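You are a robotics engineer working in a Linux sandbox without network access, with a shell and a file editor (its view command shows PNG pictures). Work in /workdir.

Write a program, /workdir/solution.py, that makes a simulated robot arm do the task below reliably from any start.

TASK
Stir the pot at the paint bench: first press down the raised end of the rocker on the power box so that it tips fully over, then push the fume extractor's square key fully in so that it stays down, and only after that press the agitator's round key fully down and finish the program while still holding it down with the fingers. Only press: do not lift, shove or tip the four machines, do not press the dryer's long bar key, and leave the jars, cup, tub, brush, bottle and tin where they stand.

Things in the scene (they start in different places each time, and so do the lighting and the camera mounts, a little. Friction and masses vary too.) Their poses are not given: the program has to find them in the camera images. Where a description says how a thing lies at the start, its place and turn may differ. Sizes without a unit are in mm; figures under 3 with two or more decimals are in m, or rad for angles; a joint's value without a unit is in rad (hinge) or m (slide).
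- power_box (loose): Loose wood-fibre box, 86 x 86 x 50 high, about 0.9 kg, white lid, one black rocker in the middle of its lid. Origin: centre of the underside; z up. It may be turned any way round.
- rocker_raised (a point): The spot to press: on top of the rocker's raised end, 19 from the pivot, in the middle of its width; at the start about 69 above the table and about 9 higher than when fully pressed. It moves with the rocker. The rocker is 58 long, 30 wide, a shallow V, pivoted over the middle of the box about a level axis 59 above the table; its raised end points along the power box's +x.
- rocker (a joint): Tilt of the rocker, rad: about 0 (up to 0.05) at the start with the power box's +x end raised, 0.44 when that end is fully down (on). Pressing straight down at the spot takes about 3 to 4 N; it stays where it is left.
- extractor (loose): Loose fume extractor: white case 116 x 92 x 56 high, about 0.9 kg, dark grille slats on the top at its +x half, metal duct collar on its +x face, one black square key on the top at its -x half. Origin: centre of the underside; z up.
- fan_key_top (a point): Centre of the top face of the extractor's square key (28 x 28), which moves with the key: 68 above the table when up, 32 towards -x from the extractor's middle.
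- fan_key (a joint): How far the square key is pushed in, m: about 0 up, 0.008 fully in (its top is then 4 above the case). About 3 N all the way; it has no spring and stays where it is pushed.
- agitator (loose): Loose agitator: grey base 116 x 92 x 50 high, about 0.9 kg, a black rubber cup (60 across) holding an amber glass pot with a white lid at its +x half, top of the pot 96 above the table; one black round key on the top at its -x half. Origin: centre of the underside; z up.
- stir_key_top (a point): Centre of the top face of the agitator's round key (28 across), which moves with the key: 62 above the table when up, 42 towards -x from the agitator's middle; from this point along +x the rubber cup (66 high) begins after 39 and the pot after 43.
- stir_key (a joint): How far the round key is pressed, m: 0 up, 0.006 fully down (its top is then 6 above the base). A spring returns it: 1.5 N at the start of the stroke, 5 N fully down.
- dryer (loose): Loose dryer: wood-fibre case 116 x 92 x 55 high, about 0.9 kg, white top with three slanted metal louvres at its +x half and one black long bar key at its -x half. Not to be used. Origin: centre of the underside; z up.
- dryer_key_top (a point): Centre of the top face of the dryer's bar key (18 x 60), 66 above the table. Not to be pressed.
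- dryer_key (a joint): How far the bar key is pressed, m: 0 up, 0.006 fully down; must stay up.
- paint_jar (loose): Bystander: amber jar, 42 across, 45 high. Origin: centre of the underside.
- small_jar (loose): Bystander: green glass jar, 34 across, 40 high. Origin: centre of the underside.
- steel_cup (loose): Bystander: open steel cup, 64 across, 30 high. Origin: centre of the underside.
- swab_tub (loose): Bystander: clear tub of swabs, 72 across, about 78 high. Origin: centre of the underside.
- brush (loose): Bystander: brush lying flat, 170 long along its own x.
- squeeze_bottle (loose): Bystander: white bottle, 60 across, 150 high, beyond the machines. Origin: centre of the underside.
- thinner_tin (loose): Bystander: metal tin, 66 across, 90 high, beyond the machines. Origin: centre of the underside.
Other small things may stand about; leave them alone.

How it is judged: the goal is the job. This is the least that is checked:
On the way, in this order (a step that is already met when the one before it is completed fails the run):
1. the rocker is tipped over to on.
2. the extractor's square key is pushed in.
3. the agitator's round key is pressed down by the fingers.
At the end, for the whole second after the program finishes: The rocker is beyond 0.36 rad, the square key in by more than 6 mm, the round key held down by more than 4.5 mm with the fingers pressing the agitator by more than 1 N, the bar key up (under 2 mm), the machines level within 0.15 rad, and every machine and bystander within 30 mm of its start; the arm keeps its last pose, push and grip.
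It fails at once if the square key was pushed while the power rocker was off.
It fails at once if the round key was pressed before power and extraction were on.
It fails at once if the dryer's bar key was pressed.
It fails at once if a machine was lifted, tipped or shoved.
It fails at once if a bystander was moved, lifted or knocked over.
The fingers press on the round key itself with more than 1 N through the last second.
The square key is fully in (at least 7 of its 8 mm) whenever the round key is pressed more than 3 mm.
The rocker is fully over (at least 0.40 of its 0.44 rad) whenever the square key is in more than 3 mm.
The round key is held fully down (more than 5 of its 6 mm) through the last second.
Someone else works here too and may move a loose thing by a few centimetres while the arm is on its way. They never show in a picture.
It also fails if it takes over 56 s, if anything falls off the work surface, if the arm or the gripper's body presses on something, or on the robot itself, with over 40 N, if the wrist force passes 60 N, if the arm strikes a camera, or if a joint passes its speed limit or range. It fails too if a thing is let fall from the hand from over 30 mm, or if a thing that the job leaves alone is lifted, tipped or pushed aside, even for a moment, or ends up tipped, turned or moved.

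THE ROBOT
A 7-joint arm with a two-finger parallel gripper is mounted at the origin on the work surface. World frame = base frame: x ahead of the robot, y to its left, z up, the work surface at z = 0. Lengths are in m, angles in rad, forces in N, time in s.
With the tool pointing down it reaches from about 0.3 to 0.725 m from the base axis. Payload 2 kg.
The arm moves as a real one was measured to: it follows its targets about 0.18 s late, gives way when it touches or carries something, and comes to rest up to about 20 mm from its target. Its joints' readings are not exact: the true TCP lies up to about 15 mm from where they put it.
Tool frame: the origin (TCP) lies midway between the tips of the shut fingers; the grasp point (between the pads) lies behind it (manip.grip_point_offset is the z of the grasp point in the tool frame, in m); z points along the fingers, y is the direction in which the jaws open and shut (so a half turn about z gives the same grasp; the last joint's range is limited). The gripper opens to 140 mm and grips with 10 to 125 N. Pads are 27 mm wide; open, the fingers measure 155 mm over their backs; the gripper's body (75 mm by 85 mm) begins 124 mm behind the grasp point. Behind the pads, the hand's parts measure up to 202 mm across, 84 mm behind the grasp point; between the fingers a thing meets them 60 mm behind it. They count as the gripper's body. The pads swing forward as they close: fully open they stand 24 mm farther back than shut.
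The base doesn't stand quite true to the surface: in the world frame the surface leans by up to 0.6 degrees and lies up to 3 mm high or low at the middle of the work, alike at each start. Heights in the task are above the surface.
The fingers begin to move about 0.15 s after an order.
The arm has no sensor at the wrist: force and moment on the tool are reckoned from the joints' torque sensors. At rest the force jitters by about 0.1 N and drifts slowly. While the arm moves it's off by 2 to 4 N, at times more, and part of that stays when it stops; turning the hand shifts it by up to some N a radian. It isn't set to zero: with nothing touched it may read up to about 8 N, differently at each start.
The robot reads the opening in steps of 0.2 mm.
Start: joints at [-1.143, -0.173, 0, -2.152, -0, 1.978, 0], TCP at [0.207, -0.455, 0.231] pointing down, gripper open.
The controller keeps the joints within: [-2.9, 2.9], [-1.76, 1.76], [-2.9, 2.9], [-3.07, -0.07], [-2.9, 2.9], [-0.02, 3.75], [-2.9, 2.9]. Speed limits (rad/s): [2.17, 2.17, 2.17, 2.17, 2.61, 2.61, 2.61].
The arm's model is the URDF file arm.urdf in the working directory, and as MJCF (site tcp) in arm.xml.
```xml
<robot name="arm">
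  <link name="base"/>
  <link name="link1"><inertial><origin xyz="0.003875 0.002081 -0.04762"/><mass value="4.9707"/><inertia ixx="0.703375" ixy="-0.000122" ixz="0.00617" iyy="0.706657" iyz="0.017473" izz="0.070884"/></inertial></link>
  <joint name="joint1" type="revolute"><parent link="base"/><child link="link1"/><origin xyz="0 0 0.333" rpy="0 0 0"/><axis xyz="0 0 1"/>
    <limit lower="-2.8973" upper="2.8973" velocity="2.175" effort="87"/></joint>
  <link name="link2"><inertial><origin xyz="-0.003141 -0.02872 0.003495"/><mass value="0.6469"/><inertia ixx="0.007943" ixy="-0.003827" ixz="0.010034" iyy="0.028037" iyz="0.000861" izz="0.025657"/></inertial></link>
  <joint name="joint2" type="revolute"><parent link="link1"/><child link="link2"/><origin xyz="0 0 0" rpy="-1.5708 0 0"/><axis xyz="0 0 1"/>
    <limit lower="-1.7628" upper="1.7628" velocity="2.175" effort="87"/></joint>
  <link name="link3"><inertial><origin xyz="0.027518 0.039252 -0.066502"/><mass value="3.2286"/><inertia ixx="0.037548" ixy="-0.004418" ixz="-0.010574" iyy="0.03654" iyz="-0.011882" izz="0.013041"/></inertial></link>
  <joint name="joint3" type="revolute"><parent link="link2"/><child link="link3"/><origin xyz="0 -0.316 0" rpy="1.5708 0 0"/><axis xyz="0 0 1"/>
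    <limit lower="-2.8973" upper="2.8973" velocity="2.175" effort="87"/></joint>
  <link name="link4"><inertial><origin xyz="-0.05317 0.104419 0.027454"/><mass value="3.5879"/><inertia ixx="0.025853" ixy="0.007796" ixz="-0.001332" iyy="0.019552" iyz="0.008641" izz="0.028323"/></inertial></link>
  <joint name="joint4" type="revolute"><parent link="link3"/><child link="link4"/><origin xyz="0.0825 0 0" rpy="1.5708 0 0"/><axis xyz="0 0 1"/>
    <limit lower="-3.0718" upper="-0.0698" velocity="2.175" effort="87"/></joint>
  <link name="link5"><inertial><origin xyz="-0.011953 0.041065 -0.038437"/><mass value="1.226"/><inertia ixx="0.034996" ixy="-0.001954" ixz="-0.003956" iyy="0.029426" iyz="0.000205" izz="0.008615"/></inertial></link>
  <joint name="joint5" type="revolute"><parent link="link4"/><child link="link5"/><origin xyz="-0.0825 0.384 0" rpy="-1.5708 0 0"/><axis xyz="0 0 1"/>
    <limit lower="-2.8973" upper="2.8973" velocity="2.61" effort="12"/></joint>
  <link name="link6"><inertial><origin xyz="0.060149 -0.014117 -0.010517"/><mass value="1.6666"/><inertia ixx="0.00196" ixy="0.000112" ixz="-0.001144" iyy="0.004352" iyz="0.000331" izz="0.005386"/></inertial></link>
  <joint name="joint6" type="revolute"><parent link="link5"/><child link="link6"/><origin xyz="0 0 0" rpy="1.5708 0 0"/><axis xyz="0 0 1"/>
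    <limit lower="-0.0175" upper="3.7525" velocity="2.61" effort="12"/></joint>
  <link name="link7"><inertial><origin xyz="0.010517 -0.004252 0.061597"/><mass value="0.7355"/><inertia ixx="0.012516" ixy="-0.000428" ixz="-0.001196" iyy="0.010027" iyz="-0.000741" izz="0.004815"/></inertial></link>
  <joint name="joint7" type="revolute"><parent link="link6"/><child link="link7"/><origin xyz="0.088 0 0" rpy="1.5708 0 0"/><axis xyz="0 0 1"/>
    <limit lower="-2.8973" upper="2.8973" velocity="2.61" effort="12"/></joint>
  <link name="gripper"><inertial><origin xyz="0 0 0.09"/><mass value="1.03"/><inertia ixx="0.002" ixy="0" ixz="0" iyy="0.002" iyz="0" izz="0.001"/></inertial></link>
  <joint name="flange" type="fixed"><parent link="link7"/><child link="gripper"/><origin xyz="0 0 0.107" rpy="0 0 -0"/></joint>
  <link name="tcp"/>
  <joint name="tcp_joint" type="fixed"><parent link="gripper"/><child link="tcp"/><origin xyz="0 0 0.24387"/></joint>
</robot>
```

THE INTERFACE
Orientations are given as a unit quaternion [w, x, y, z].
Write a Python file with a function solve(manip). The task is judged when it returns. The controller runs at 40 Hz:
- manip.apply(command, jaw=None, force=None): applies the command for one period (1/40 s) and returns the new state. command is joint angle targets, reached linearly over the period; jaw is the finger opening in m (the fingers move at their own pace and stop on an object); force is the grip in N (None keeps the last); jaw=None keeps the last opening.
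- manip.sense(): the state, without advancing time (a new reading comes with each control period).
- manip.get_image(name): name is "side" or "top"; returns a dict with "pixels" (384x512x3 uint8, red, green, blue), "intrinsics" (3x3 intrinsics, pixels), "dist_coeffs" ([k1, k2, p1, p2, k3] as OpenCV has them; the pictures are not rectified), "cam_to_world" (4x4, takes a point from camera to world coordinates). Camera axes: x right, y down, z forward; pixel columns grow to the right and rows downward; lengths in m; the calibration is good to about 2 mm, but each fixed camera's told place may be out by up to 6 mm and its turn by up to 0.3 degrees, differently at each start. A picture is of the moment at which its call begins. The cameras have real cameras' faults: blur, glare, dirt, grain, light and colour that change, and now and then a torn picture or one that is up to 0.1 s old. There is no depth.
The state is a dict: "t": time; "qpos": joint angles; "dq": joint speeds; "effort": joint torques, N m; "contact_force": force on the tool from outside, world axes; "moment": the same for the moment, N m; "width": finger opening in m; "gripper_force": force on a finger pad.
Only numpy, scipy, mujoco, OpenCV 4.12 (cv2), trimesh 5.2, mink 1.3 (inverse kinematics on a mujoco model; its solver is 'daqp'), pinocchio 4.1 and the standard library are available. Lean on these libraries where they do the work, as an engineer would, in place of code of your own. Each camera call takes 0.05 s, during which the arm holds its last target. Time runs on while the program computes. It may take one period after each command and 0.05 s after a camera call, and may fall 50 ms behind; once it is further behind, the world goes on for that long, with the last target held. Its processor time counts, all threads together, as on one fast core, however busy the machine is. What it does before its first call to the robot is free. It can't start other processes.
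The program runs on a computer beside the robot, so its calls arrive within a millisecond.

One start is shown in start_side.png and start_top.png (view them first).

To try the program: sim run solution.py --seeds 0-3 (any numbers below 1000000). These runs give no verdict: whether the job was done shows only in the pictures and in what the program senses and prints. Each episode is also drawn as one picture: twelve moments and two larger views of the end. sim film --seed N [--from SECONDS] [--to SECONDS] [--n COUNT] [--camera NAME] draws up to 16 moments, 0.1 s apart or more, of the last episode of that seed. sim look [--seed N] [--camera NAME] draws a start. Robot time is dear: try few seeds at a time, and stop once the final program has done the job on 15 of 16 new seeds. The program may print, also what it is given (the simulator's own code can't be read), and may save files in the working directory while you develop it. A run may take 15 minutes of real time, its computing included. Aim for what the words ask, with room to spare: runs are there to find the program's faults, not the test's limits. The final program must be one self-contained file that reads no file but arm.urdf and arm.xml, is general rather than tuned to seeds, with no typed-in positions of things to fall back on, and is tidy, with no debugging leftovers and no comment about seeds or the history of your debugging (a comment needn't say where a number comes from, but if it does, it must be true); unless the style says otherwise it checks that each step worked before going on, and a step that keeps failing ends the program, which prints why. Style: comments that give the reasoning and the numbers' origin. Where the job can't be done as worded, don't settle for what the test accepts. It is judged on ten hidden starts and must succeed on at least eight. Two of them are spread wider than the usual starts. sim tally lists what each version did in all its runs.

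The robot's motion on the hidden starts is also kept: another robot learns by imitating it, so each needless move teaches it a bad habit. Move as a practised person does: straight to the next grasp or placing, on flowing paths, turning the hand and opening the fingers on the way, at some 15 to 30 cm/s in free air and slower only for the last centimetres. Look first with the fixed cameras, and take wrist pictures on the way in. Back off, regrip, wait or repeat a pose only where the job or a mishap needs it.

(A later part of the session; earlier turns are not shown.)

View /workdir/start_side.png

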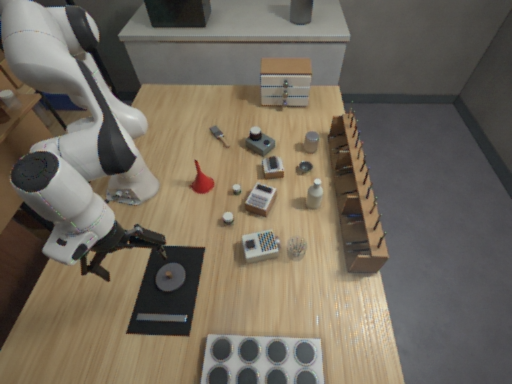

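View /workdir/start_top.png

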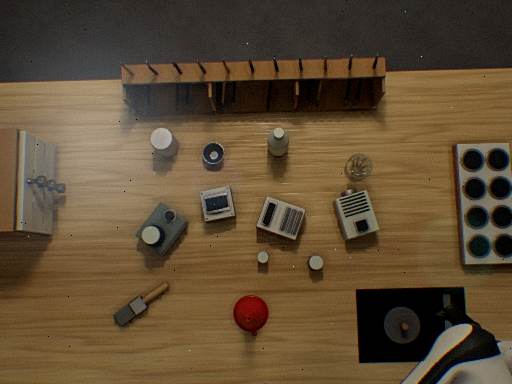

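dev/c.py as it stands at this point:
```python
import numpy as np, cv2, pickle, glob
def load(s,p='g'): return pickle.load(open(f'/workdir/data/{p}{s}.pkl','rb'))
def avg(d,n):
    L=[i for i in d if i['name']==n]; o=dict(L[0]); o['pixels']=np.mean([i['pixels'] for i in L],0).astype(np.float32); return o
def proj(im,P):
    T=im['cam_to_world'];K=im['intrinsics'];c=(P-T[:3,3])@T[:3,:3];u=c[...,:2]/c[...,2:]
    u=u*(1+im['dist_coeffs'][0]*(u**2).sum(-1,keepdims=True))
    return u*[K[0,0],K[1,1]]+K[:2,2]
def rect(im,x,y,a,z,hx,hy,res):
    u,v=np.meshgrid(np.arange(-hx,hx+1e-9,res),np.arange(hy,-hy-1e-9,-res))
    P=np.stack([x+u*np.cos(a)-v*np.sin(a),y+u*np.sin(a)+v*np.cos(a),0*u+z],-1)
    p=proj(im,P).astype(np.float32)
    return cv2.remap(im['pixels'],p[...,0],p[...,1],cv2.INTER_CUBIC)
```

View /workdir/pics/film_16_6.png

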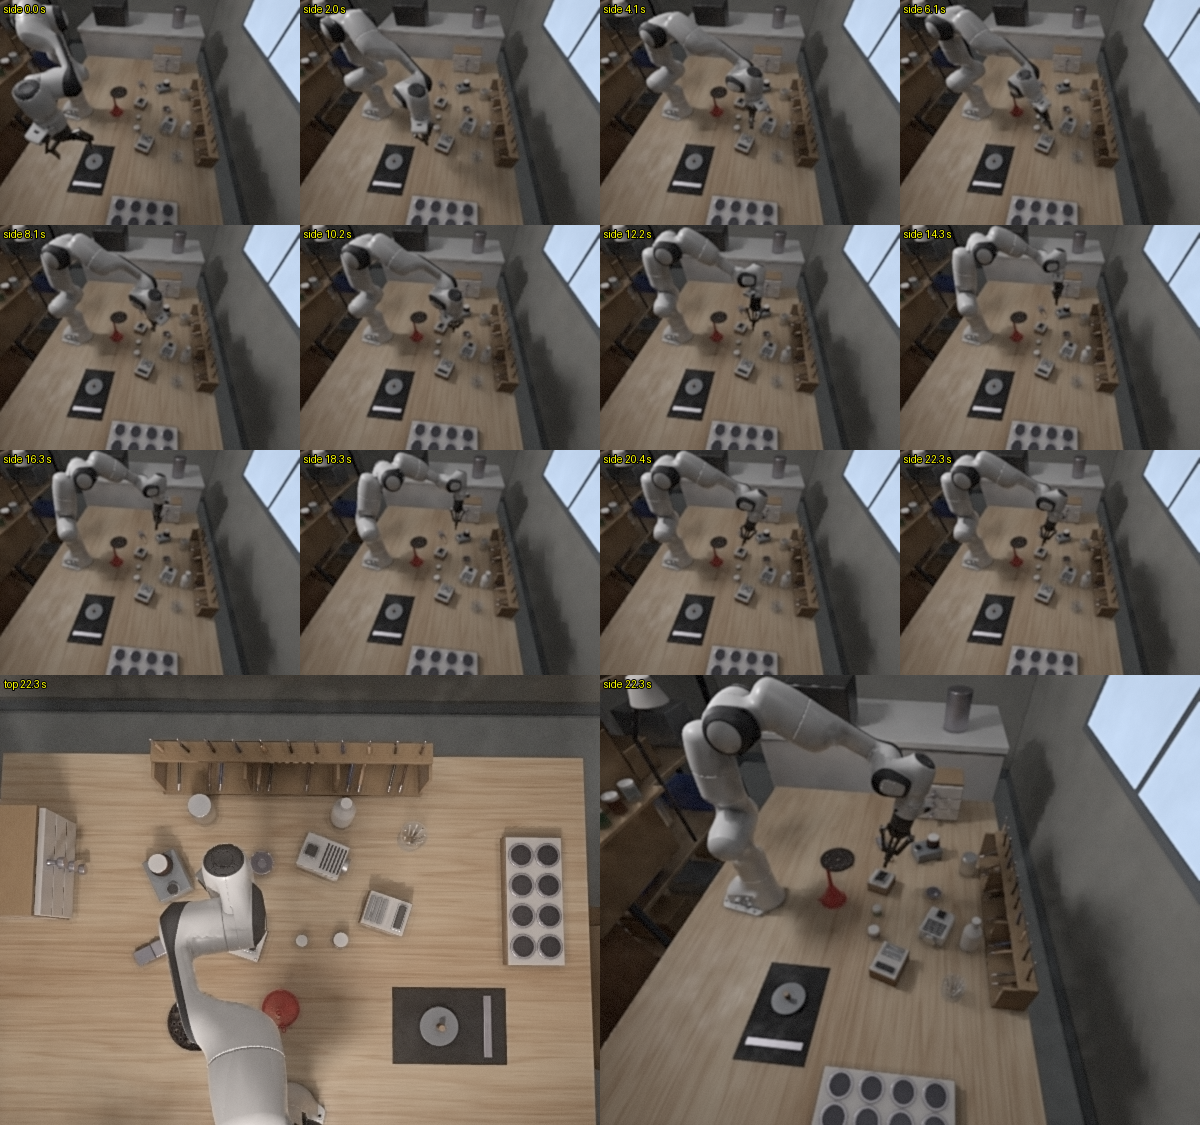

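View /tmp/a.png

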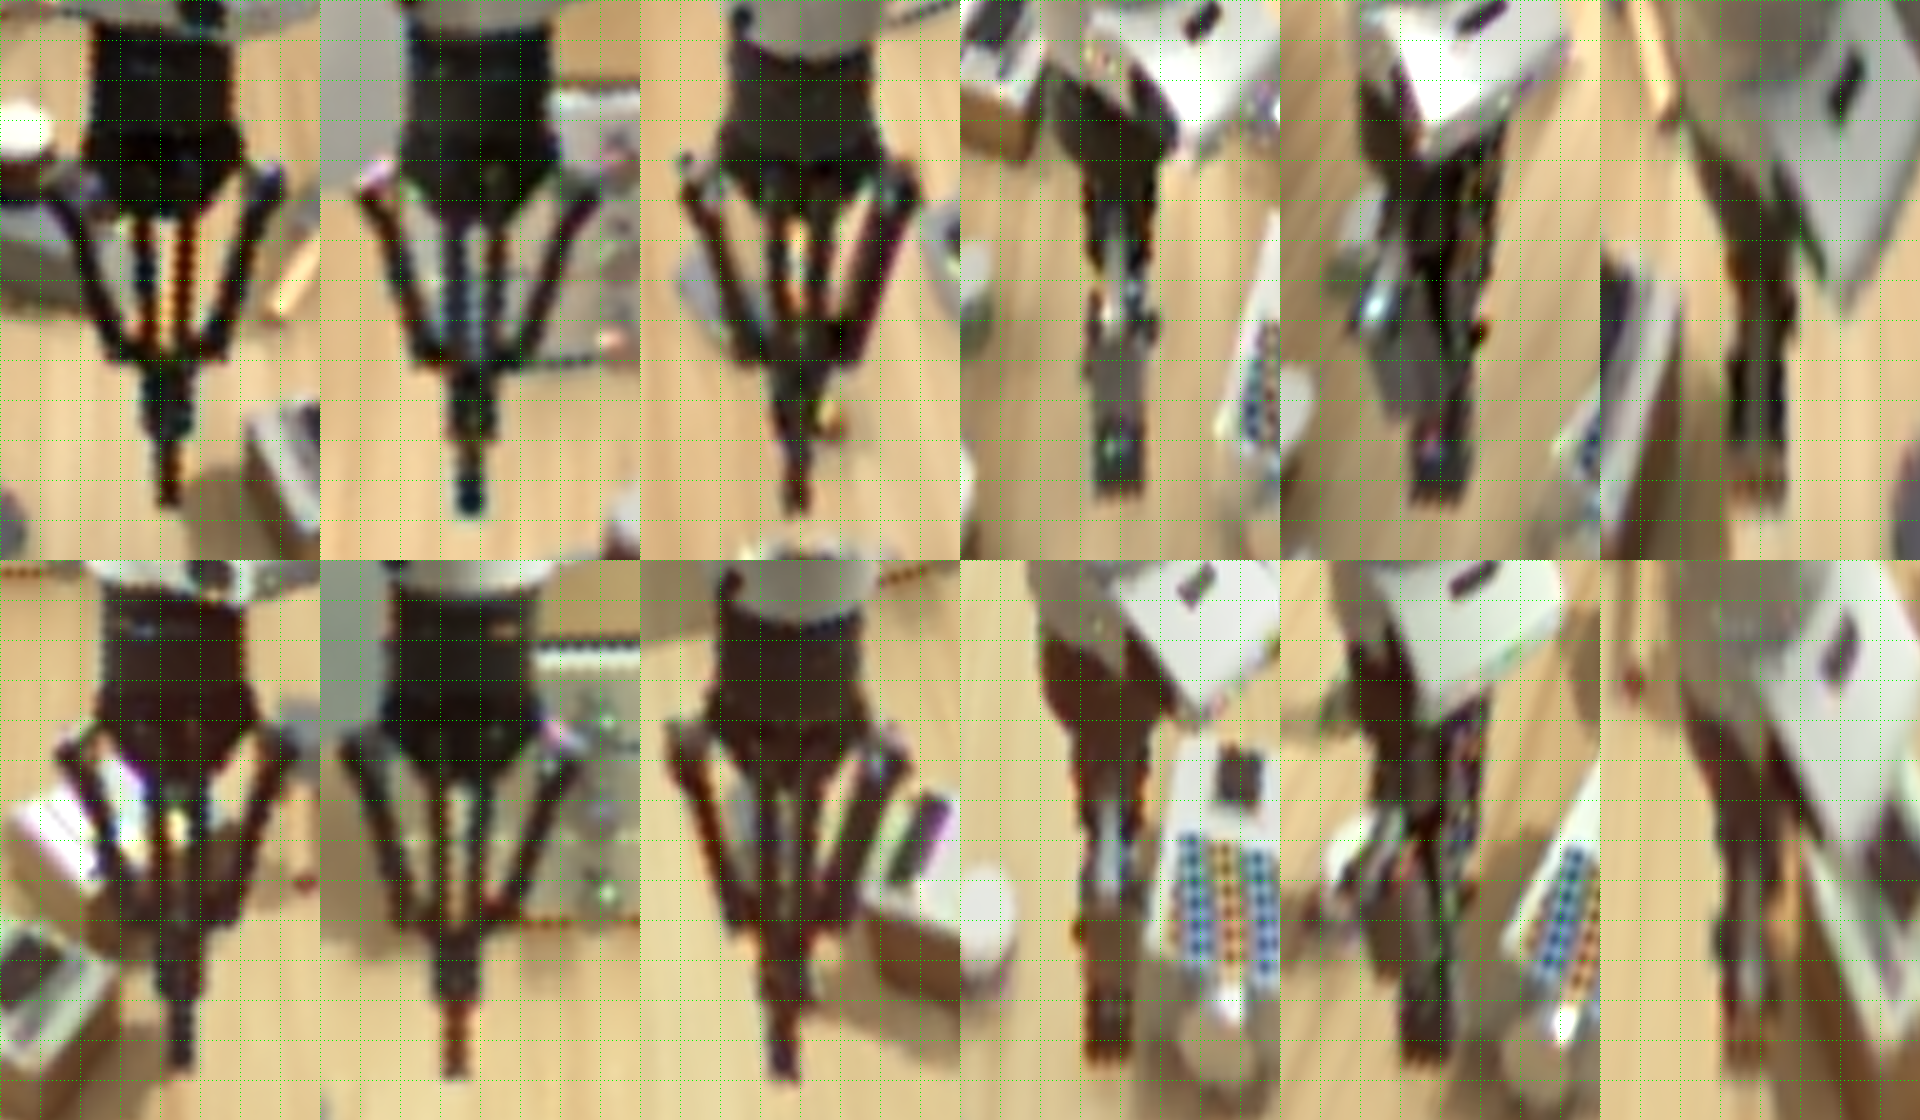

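```bash
cd /workdir; cat > solution.py <<'E'
"""Paint bench: tip the power rocker, push the extractor's key in, hold the agitator's key down.

1. Survey. The machines are found in the top picture and solid models of them are fitted to both
   cameras' pictures; the fit also tells which end of the rocker is raised.
2. Each key is reached on one arc with the fingers shut. On the way in, the side camera checks
   that the machine is still in its place and measures where the fingers really are. A Kalman
   filter turns that into the errors of joints, cameras and table, each about as large as a key.
3. The last centimetres are driven by force, and each press is checked before the next begins.

Lengths are in m, except in the solid models, which are in mm like the task's description.
"""
import itertools

import cv2
import mink
import mujoco
import numpy as np
from scipy.spatial.transform import Rotation

cv2.setNumThreads(1)  # all threads' time is charged, so more of them gain nothing

PERIOD = 1 / 40
UP = np.array([0.0, 0.0, 1.0])


class Failure(Exception):
    """A step cannot be done; the message says why."""


def turn(axis, angle):
    return Rotation.from_euler(axis, angle).as_matrix()


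# ---------------------------------------------------------------- cameras and solid models

class Picture:
    """A picture with its camera's calibration, as told."""

    def __init__(self, *shots):
        # Several shots of a still scene: even out the flicker; the median then drops torn ones.
        stack = np.array([shot["pixels"] for shot in shots], np.float32)
        level = stack.mean(axis=(1, 2, 3), keepdims=True)
        stack *= level.mean() / level / 255
        self.pixels = stack[0] if len(shots) == 1 else median_mean(stack)
        self.K, self.dist = shots[0]["intrinsics"], shots[0]["dist_coeffs"]
        self.R, self.eye = shots[0]["cam_to_world"][:3, :3], shots[0]["cam_to_world"][:3, 3]

    def project(self, points):
        local = ((np.asarray(points) - self.eye) @ self.R).reshape(-1, 3)
        pixels = cv2.projectPoints(local, np.zeros(3), np.zeros(3), self.K, self.dist)[0]
        return pixels.reshape(np.shape(points)[:-1] + (2,))

    def slope(self, point):
        """Pixels per metre (2 x 3) that `point` moves along the world's axes."""
        pixels = self.project(point + np.vstack([np.zeros(3), 1e-3 * np.eye(3)]))
        return (pixels[1:] - pixels[0]).T / 1e-3

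    def window(self, points, margin):
        """Pixel box (left, top, width, height) round `points`."""
        pixels = self.project(points)
        low = np.floor(pixels.min(0) - margin).astype(int)
        return (*low, *(np.ceil(pixels.max(0) + margin).astype(int) - low))

    def crop(self, box):
        """The pixels in `box`, smoothed just enough to calm grain and colour fringes."""
        left, top, width, height = box
        centre = (left + (width - 1) / 2, top + (height - 1) / 2)
        return cv2.GaussianBlur(cv2.getRectSubPix(self.pixels, (width, height), centre), (0, 0), 0.6)


def median_mean(stack):
    """Mean over the first axis without the lowest and highest value."""
    return (stack.sum(0) - stack.min(0) - stack.max(0)) / (len(stack) - 2)


def rectangle(x0, x1, half_width):
    return [(x0, -half_width), (x1, -half_width), (x1, half_width), (x0, half_width)]


def circle(x, y, radius, corners=12):
    angle = np.arange(corners) * 2 * np.pi / corners
    return np.c_[x + radius * np.cos(angle), y + radius * np.sin(angle)]


def prism(outline, z0, z1, top, sides=None, rotation=np.eye(3), shift=(0, 0, 0)):
    """Faces (corners, paint) of an anticlockwise convex outline drawn out from z0 to z1.

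    Faces of one paint are taken to look alike; `sides` is one paint or a list with one per side.
    """
    n = len(outline)
    low, high = np.c_[outline, np.full(n, z0)], np.c_[outline, np.full(n, z1)]
    sides = sides if isinstance(sides, list) else [sides or top] * n
    faces = [(high, top), (low[::-1], top)]
    faces += [(np.array([low[i - 1], low[i], high[i], high[i - 1]]), sides[i]) for i in range(n)]
    return [((corners @ rotation.T + shift) / 1000, paint) for corners, paint in faces]


class Solid:
    """Convex parts in tiers. Tiers are drawn in order, the parts within one from far to near."""

    def __init__(self, *tiers):
        faces = [(corners, paint, level, np.vstack([c for c, _ in part]).mean(0))
                 for level, tier in enumerate(tiers) for part in tier for corners, paint in part]
        corners, paints, tier, centre = zip(*faces)
        self.paints = ["table", *dict.fromkeys(paints)]
        self.paint = [self.paints.index(paint) for paint in paints]
        self.points = np.vstack(corners)
        self.first = np.cumsum([0] + [len(c) for c in corners])
        self.normal = np.array([np.cross(c[1] - c[0], c[2] - c[1]) for c in corners])
        self.tier, self.centre = np.array(tier), np.array(centre)

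    def cover(self, pixels, eye, size, fine):
        """Share of each pixel that each paint covers, from a drawing `fine` times finer."""
        width, height = size
        corners = np.round(((pixels + 0.5) * fine - 0.5) * 16).astype(np.int32)
        facing = np.sum(self.normal * (eye - self.points[self.first[:-1]]), axis=1) > 0
        drawing = np.zeros((height * fine, width * fine), np.uint8)
        order = np.lexsort((-np.linalg.norm(self.centre - eye, axis=1), self.tier))
        for i in order[facing[order]]:
            cv2.fillConvexPoly(drawing, corners[self.first[i]:self.first[i + 1]], self.paint[i], shift=4)
        n = len(self.paints)
        cell = np.arange(height * fine)[:, None] // fine * width + np.arange(width * fine) // fine
        count = np.bincount((cell * n + drawing).ravel(), minlength=height * width * n)
        return count.reshape(height, width, n).astype(np.float32) / fine ** 2

    def draw(self, picture, rotation, origin, box, fine=6):
        """cover() as the camera would see it; 0.9 px is the cameras' blur together with crop()'s."""
        pixels = picture.project(self.points @ rotation.T + origin) - box[:2]
        return cv2.GaussianBlur(self.cover(pixels, (picture.eye - origin) @ rotation, box[2:], fine), (0, 0), 0.9)


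ALONG_X = np.array([[0.0, 0, 1], [1, 0, 0], [0, 1, 0]])  # outline in (y, z), drawn out along x


def case(half_length, half_width, height, top):
    return [prism(rectangle(-half_length, half_length, half_width), 0, height, top,
                  [f"wall{i}" for i in range(4)])]


def power_box():
    facets = [f"rail{i}" for i in (0, 0, 1, 2, 3, 4, 4, 4, 0, 0)]
    rails = [prism(circle(y, 54, 6, 10), -32, 32, "rail", facets, ALONG_X) for y in (-21, 21)]
    screws = [prism(circle(x, y, 3, 6), 50, 51, "screw") for x in (-36, 36) for y in (-36, 36)]
    shade = prism(rectangle(-38, 38, 24), 50, 50.1, "shaded lid")
    raised = prism(rectangle(0, 30, 16), -5, 1, "raised", "edge", turn("y", -0.4), (0, 0, 59))
    level = prism(rectangle(-30, 0, 16), -5, 1, "level", "edge", shift=(0, 0, 59))
    return Solid(case(42, 42, 50, "white"), [shade, *screws], [*rails, raised, level])


def extractor():
    collar = prism(circle(0, 28, 19), 58, 74, "collar", rotation=ALONG_X)
    return Solid([collar], case(57, 45, 56, "white"),
                 [prism(rectangle(2, 55, 36), 56, 57, "grille"), prism(rectangle(-50, -14, 18), 56, 58, "bezel")],
                 [prism(rectangle(-46, -18, 14), 58, 68, "key", "edge")])


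def agitator():
    return Solid(case(57, 45, 50, "grey"), [prism(circle(-42, 0, 18), 50, 53, "bezel")],
                 [prism(circle(-42, 0, 14), 53, 62, "key", "edge"), prism(circle(27, 0, 30), 50, 66, "cup"),
                  prism(circle(27, 0, 25), 66, 87, "pot"), prism(circle(27, 0, 25), 87, 96, "lid", "rim")])


def dryer():
    return Solid(case(57, 45, 55, "white"), [prism(rectangle(0, 50, 36), 55, 58, "louvres")],
                 [prism(rectangle(-45, -27, 30), 55, 66, "key", "edge")])


def shut_fingers():
    """The shut hand in the tool frame. The pads are the task's; the rest is read off pictures."""
    halves = [(27, [(0, -40), (7.5, -40), (7.5, 0), (0, 0)]),  # pad
              (27, [(0, -78), (13, -78), (12, -38), (0, -38)]),  # finger
              (27, [(0, -86), (32, -86), (27, -76), (0, -74)]),  # cross link
              (27, [(48, -160), (59, -157), (32, -84), (22, -86)]),  # outer link
              (35, [(7, -155), (16, -155), (12, -84), (4, -84)]),  # inner link
              (27, [(25, -185), (58, -170), (58, -157), (25, -173)]),  # knuckle
              (40, [(0, -185), (38, -185), (18, -150), (0, -150)])]  # palm
    parts = [prism(outline, -width / 2, width / 2, "hand", rotation=turn("z", angle) @ ALONG_X)
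             for width, outline in halves for angle in (0, np.pi)]
    return Solid(parts + [prism(circle(0, 0, 37), -244, -180, "hand")])


SOLIDS = {"power box": power_box(), "extractor": extractor(), "agitator": agitator(), "dryer": dryer()}
HAND = shut_fingers()
TOP_HEIGHT = 0.055  # all four machines' tops are within 5 mm of this


# ---------------------------------------------------------------- finding and fitting machines

PLAN_STEP = 0.005  # a key is still more than five cells across
PLAN_CORNER = np.array([0.19, -0.66])  # the plan covers the arm's reach and half a machine more
PLAN_SIZE = (264, 132)
PLAN_GREYS = {"table": 0.65, "white": 0.8, "shaded lid": 0.7, "lid": 0.9, "grey": 0.35, "grille": 0.4,
              **dict.fromkeys(("key", "edge", "raised", "level", "cup", "pot"), 0.1)}  # others: 0.55


def plan_templates(solid, step=np.radians(12), size=35):
    """The machine from straight above at each yaw: (yaw, grey level, bare wood, mask)."""
    greys = np.array([PLAN_GREYS.get(paint, 0.55) for paint in solid.paints], np.float32)
    templates = []
    for yaw in np.arange(0, 2 * np.pi - 1e-6, step):
        cells = (solid.points @ turn("z", yaw).T)[:, 1::-1] / PLAN_STEP + size // 2
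        cover = solid.cover(cells, 100 * UP, (size, size), 4)
        mask = cv2.dilate(1 - cover[..., 0], np.ones((3, 3)))
        templates.append((yaw, cover @ greys, cover[..., 0], mask))
    return templates


TEMPLATES = {name: plan_templates(solid) for name, solid in SOLIDS.items()}


def correlation(image, template, mask, visible=None):
    """Normalised correlation over the pixels both under the template's `mask` and `visible`."""
    def slide(a, b):
        return cv2.matchTemplate(a, np.ascontiguousarray(b, np.float32), cv2.TM_CCORR)

    template = template - np.average(template, weights=mask)
    if visible is None:
        n, t, tt = mask.sum(), 0, np.sum(mask * template ** 2)
        visible = np.float32(1)
    else:
        n, t, tt = (slide(visible, mask * template ** k) for k in range(3))
        n = np.maximum(n, 1)
    image = image - image.mean()
    i, ii = slide(visible * image, mask), slide(visible * image ** 2, mask)
    it = slide(visible * image, mask * template)
    # The floors keep featureless or nearly hidden patches from matching by chance.
    spread = np.maximum(ii - i * i / n, 1e-4 * n) * np.maximum(tt - t * t / n, 0.25 * np.sum(mask * template ** 2))
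    return (it - i * t / n) / np.sqrt(spread)


def find_machines(top):
    """Rough pose (x, y, yaw) of each machine. The dryer is sought so as not to pass for another."""
    to_camera = top.R.T @ np.c_[(0, PLAN_STEP, 0), (PLAN_STEP, 0, 0), np.r_[PLAN_CORNER, TOP_HEIGHT] - top.eye]
    maps = cv2.initUndistortRectifyMap(top.K, top.dist, None, np.linalg.inv(to_camera), PLAN_SIZE, cv2.CV_32FC1)
    plan = cv2.remap(cv2.GaussianBlur(top.pixels, (0, 0), 0.7), *maps, cv2.INTER_LINEAR,
                     borderMode=cv2.BORDER_REPLICATE)
    grey = plan.mean(2)
    wood = (plan[..., 0] - plan[..., 2]) / (grey + 0.08)  # wood is warm in any light, the tops are not
    candidates = []
    for templates in TEMPLATES.values():
        scores = np.array([correlation(grey, shade, mask) + 0.6 * correlation(wood, bare, mask)
                           for _, shade, bare, mask in templates])
        best, peaks = scores.max(0), []
        for _ in range(4):
            row, column = np.unravel_index(best.argmax(), best.shape)
            yaw, _, _, mask = templates[scores[:, row, column].argmax()]
            place = PLAN_CORNER + PLAN_STEP * (np.array([row, column]) + len(mask) // 2)
            peaks.append((best[row, column], np.r_[place, yaw]))
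            cv2.circle(best, (int(column), int(row)), 10, -9, -1)
        candidates.append(peaks)
    # Two machines' middles cannot be nearer than 43 + 46 mm.
    layouts = [layout for layout in itertools.product(*candidates) if all(
        np.linalg.norm(a[1][:2] - b[1][:2]) > 0.08 for a, b in itertools.combinations(layout, 2))]
    if not layouts:
        raise Failure("the four machines cannot be told apart in the top picture")
    return dict(zip(SOLIDS, max(layouts, key=lambda layout: sum(score for score, _ in layout))))


def placed(solid, pose):
    return solid.points @ turn("z", pose[2]).T + (*pose[:2], 0)


def fit(picture, solid, pose, hidden=None, steps=4):
    """Gauss-Newton fit of a machine's (x, y, yaw) to one picture: (pose, misfit, paints' colours).

    The paints' colours are solved for along with the pose, so neither light nor glare need be
    known. The table round the machine gets a colour for each of eight directions, for the shadows.
    """
    pose = np.array(pose, float)
    box = picture.window(placed(solid, pose), 6)
    seen = picture.crop(box).reshape(-1, 3)
    visible = 1 if hidden is None else 1 - hidden(box).ravel()
    middle = np.r_[pose[:2], TOP_HEIGHT]
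    slope = picture.slope(middle)[:, :2]
    pixels = np.dstack(np.meshgrid(np.arange(box[2]), np.arange(box[3]))).reshape(-1, 2) + box[:2]
    lever = (pixels - picture.project(middle)) @ np.linalg.inv(slope).T
    flows = [slope[:, :1], slope[:, 1:], slope @ (lever[:, ::-1] * (-1, 1)).T]  # pixels per x, y and yaw
    bearing = np.arctan2(lever[:, 1], lever[:, 0])[:, None] * 4 / np.pi - np.arange(8)
    sectors = np.maximum(0, 1 - np.abs((bearing + 4) % 8 - 4)).astype(np.float32)
    trust = 1
    for step in range(steps + 1):
        cover = solid.draw(picture, turn("z", pose[2]), np.r_[pose[:2], 0], box)
        near = np.minimum(6 * cv2.GaussianBlur(1 - cover[..., 0], (0, 0), 1.5), 1).ravel() * visible + 1e-6
        cover = cover.reshape(len(seen), -1)
        basis = np.c_[cover[:, 1:], cover[:, :1] * sectors]
        mean = np.average(seen, axis=0, weights=near)
        scale = 0.1 * np.average(np.sum((seen - mean) ** 2, axis=1), weights=near) + 1e-9
        for _ in range(2):  # Cauchy weights: glints and dirt should not pull
            weight = (near * trust)[:, None]
            solver = np.linalg.inv(basis.T @ (basis * weight) + 0.03 * np.eye(basis.shape[1])) @ (basis * weight).T
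            colours = solver @ (seen - mean) + mean
            model = basis @ colours
            trust = 1 / (1 + np.sum((seen - model) ** 2, axis=1) / scale)
        if step < steps:
            down, right = (g.reshape(-1, 3) for g in np.gradient(model.reshape(box[3], box[2], 3), axis=(0, 1)))
            effect = np.dstack([-right * u[:, None] - down * v[:, None] for u, v in flows]).reshape(-1, 9)
            effect -= basis @ (solver @ effect)  # what the colours can absorb says nothing of the pose
            root = np.sqrt(weight)
            pose += np.linalg.lstsq((effect * root).reshape(-1, 3), ((seen - model) * root).ravel(), rcond=None)[0]
    misfit = -np.average(np.log(trust), weights=near)
    return pose, misfit, np.vstack([colours[-8:].mean(0), colours[:-8]])


def search(picture, solid, pose, colours, reach, yaws=(0,), hidden=None):
    """Slide the painted model up to `reach` round `pose`: (best pose, its score, score at `pose`)."""
    slope = picture.slope(np.r_[pose[:2], TOP_HEIGHT])[:, :2]
    span = np.ceil(np.linalg.norm(slope, axis=1) * reach).astype(int)
    box = picture.window(placed(solid, pose), 4)
    area = (*(box[:2] - span), *(box[2:] + 2 * span))
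    image = picture.crop(area)
    visible = None if hidden is None else 1 - hidden(area)
    results = []
    for yaw in yaws:
        cover = solid.draw(picture, turn("z", pose[2] + yaw), np.r_[pose[:2], 0], box, 3)
        model, mask = cover @ colours, np.minimum(8 * (1 - cover[..., 0]), 1)
        scores = np.mean([correlation(image @ mix, model @ mix, mask, visible)
                          for mix in np.float32([[0.4, 0.6, 0], [0, 0.3, 0.7]])], axis=0)
        _, score, _, peak = cv2.minMaxLoc(scores)
        here = scores[span[1] - 1:span[1] + 2, span[0] - 1:span[0] + 2].max()
        results.append((pose + np.r_[np.linalg.solve(slope, peak - span), yaw], score, here))
    return (*max(results, key=lambda result: result[1])[:2], results[0][2])
E
cat > dev/t1.py <<'E'
import sys;sys.path.insert(0,'/workdir')
from c import *
import solution as S,time
co=pickle.load(open('/tmp/coarse.pkl','rb'));rows={n:[] for n in S.SOLIDS}
for s in range(12):
    d=load(s);t0=time.time();top,side=(S.Picture(*[i for i in d if i['name']==n]) for n in('top','side'));t1=time.time()
    f=S.find_machines(top);t2=time.time();txt=''
    for n,(sc,p) in f.items():
        so=S.SOLIDS[n];assert np.linalg.norm(p[:2]-co[s][n[0]][1:3])<.02,(s,n)
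        p1,c1,col=S.fit(top,so,p)
        p2,c2,col2=min((S.fit(side,so,p1+(a,b,0),steps=1) for a in(-.008,.008) for b in(-.008,.008)),key=lambda r:r[1]);p2,c2,col2=S.fit(side,so,p2)
        txt+=f' |{n[0]} {sc:.2f} {c1:.2f} {c2:.2f} {np.round((p2-p1)*1e3)}'
        L=[]
        for pic,pp,cc in((top,p1,col),(side,p2,col2)):
            box=pic.window(S.placed(so,pp),4);I=pic.crop(box);M=so.draw(pic,S.turn('z',pp[2]),np.r_[pp[:2],0],box)@cc;g=1/np.percentile(I,99)
            L+=[cv2.resize(np.float32(x*g),(150,150),interpolation=cv2.INTER_CUBIC) for x in(I,M)]
        rows[n].append(np.vstack(L))
    print(s,round(t1-t0,2),round(t2-t1,2),round(time.time()-t2,2),txt)
cv2.imwrite('/tmp/a.png',np.clip(np.vstack([np.hstack(rows[n]) for n in('extractor','agitator','dryer')])[...,::-1]*255,0,255).astype(np.uint8))
E
python dev/t1.py
```

View /tmp/a.png

```text
0 0.06 1.01 0.64  |p 1.25 0.37 0.53 [-7. -2. 12.] |e 1.08 0.74 0.53 [-5. -2. -4.] |a 0.94 0.61 0.41 [-8. -9. 29.] |d 1.20 0.81 0.46 [-10.  -4.   4.]
1 0.05 0.97 0.59  |p 1.27 0.37 0.31 [  6. -15.  10.] |e 1.14 0.67 0.60 [  7. -15.  -6.] |a 1.14 0.41 0.30 [  6. -16.  -5.] |d 1.11 0.77 0.53 [  3. -17.  -4.]
Traceback (most recent call last):
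  File "/workdir/dev/t1.py", line 9, in <module>
    so=S.SOLIDS[n];assert np.linalg.norm(p[:2]-co[s][n[0]][1:3])<.02,(s,n)
                          ^^^^^^^^^^^^^^^^^^^^^^^^^^^^^^^^^^^^^^^^^^
AssertionError: (2, 'agitator')
```

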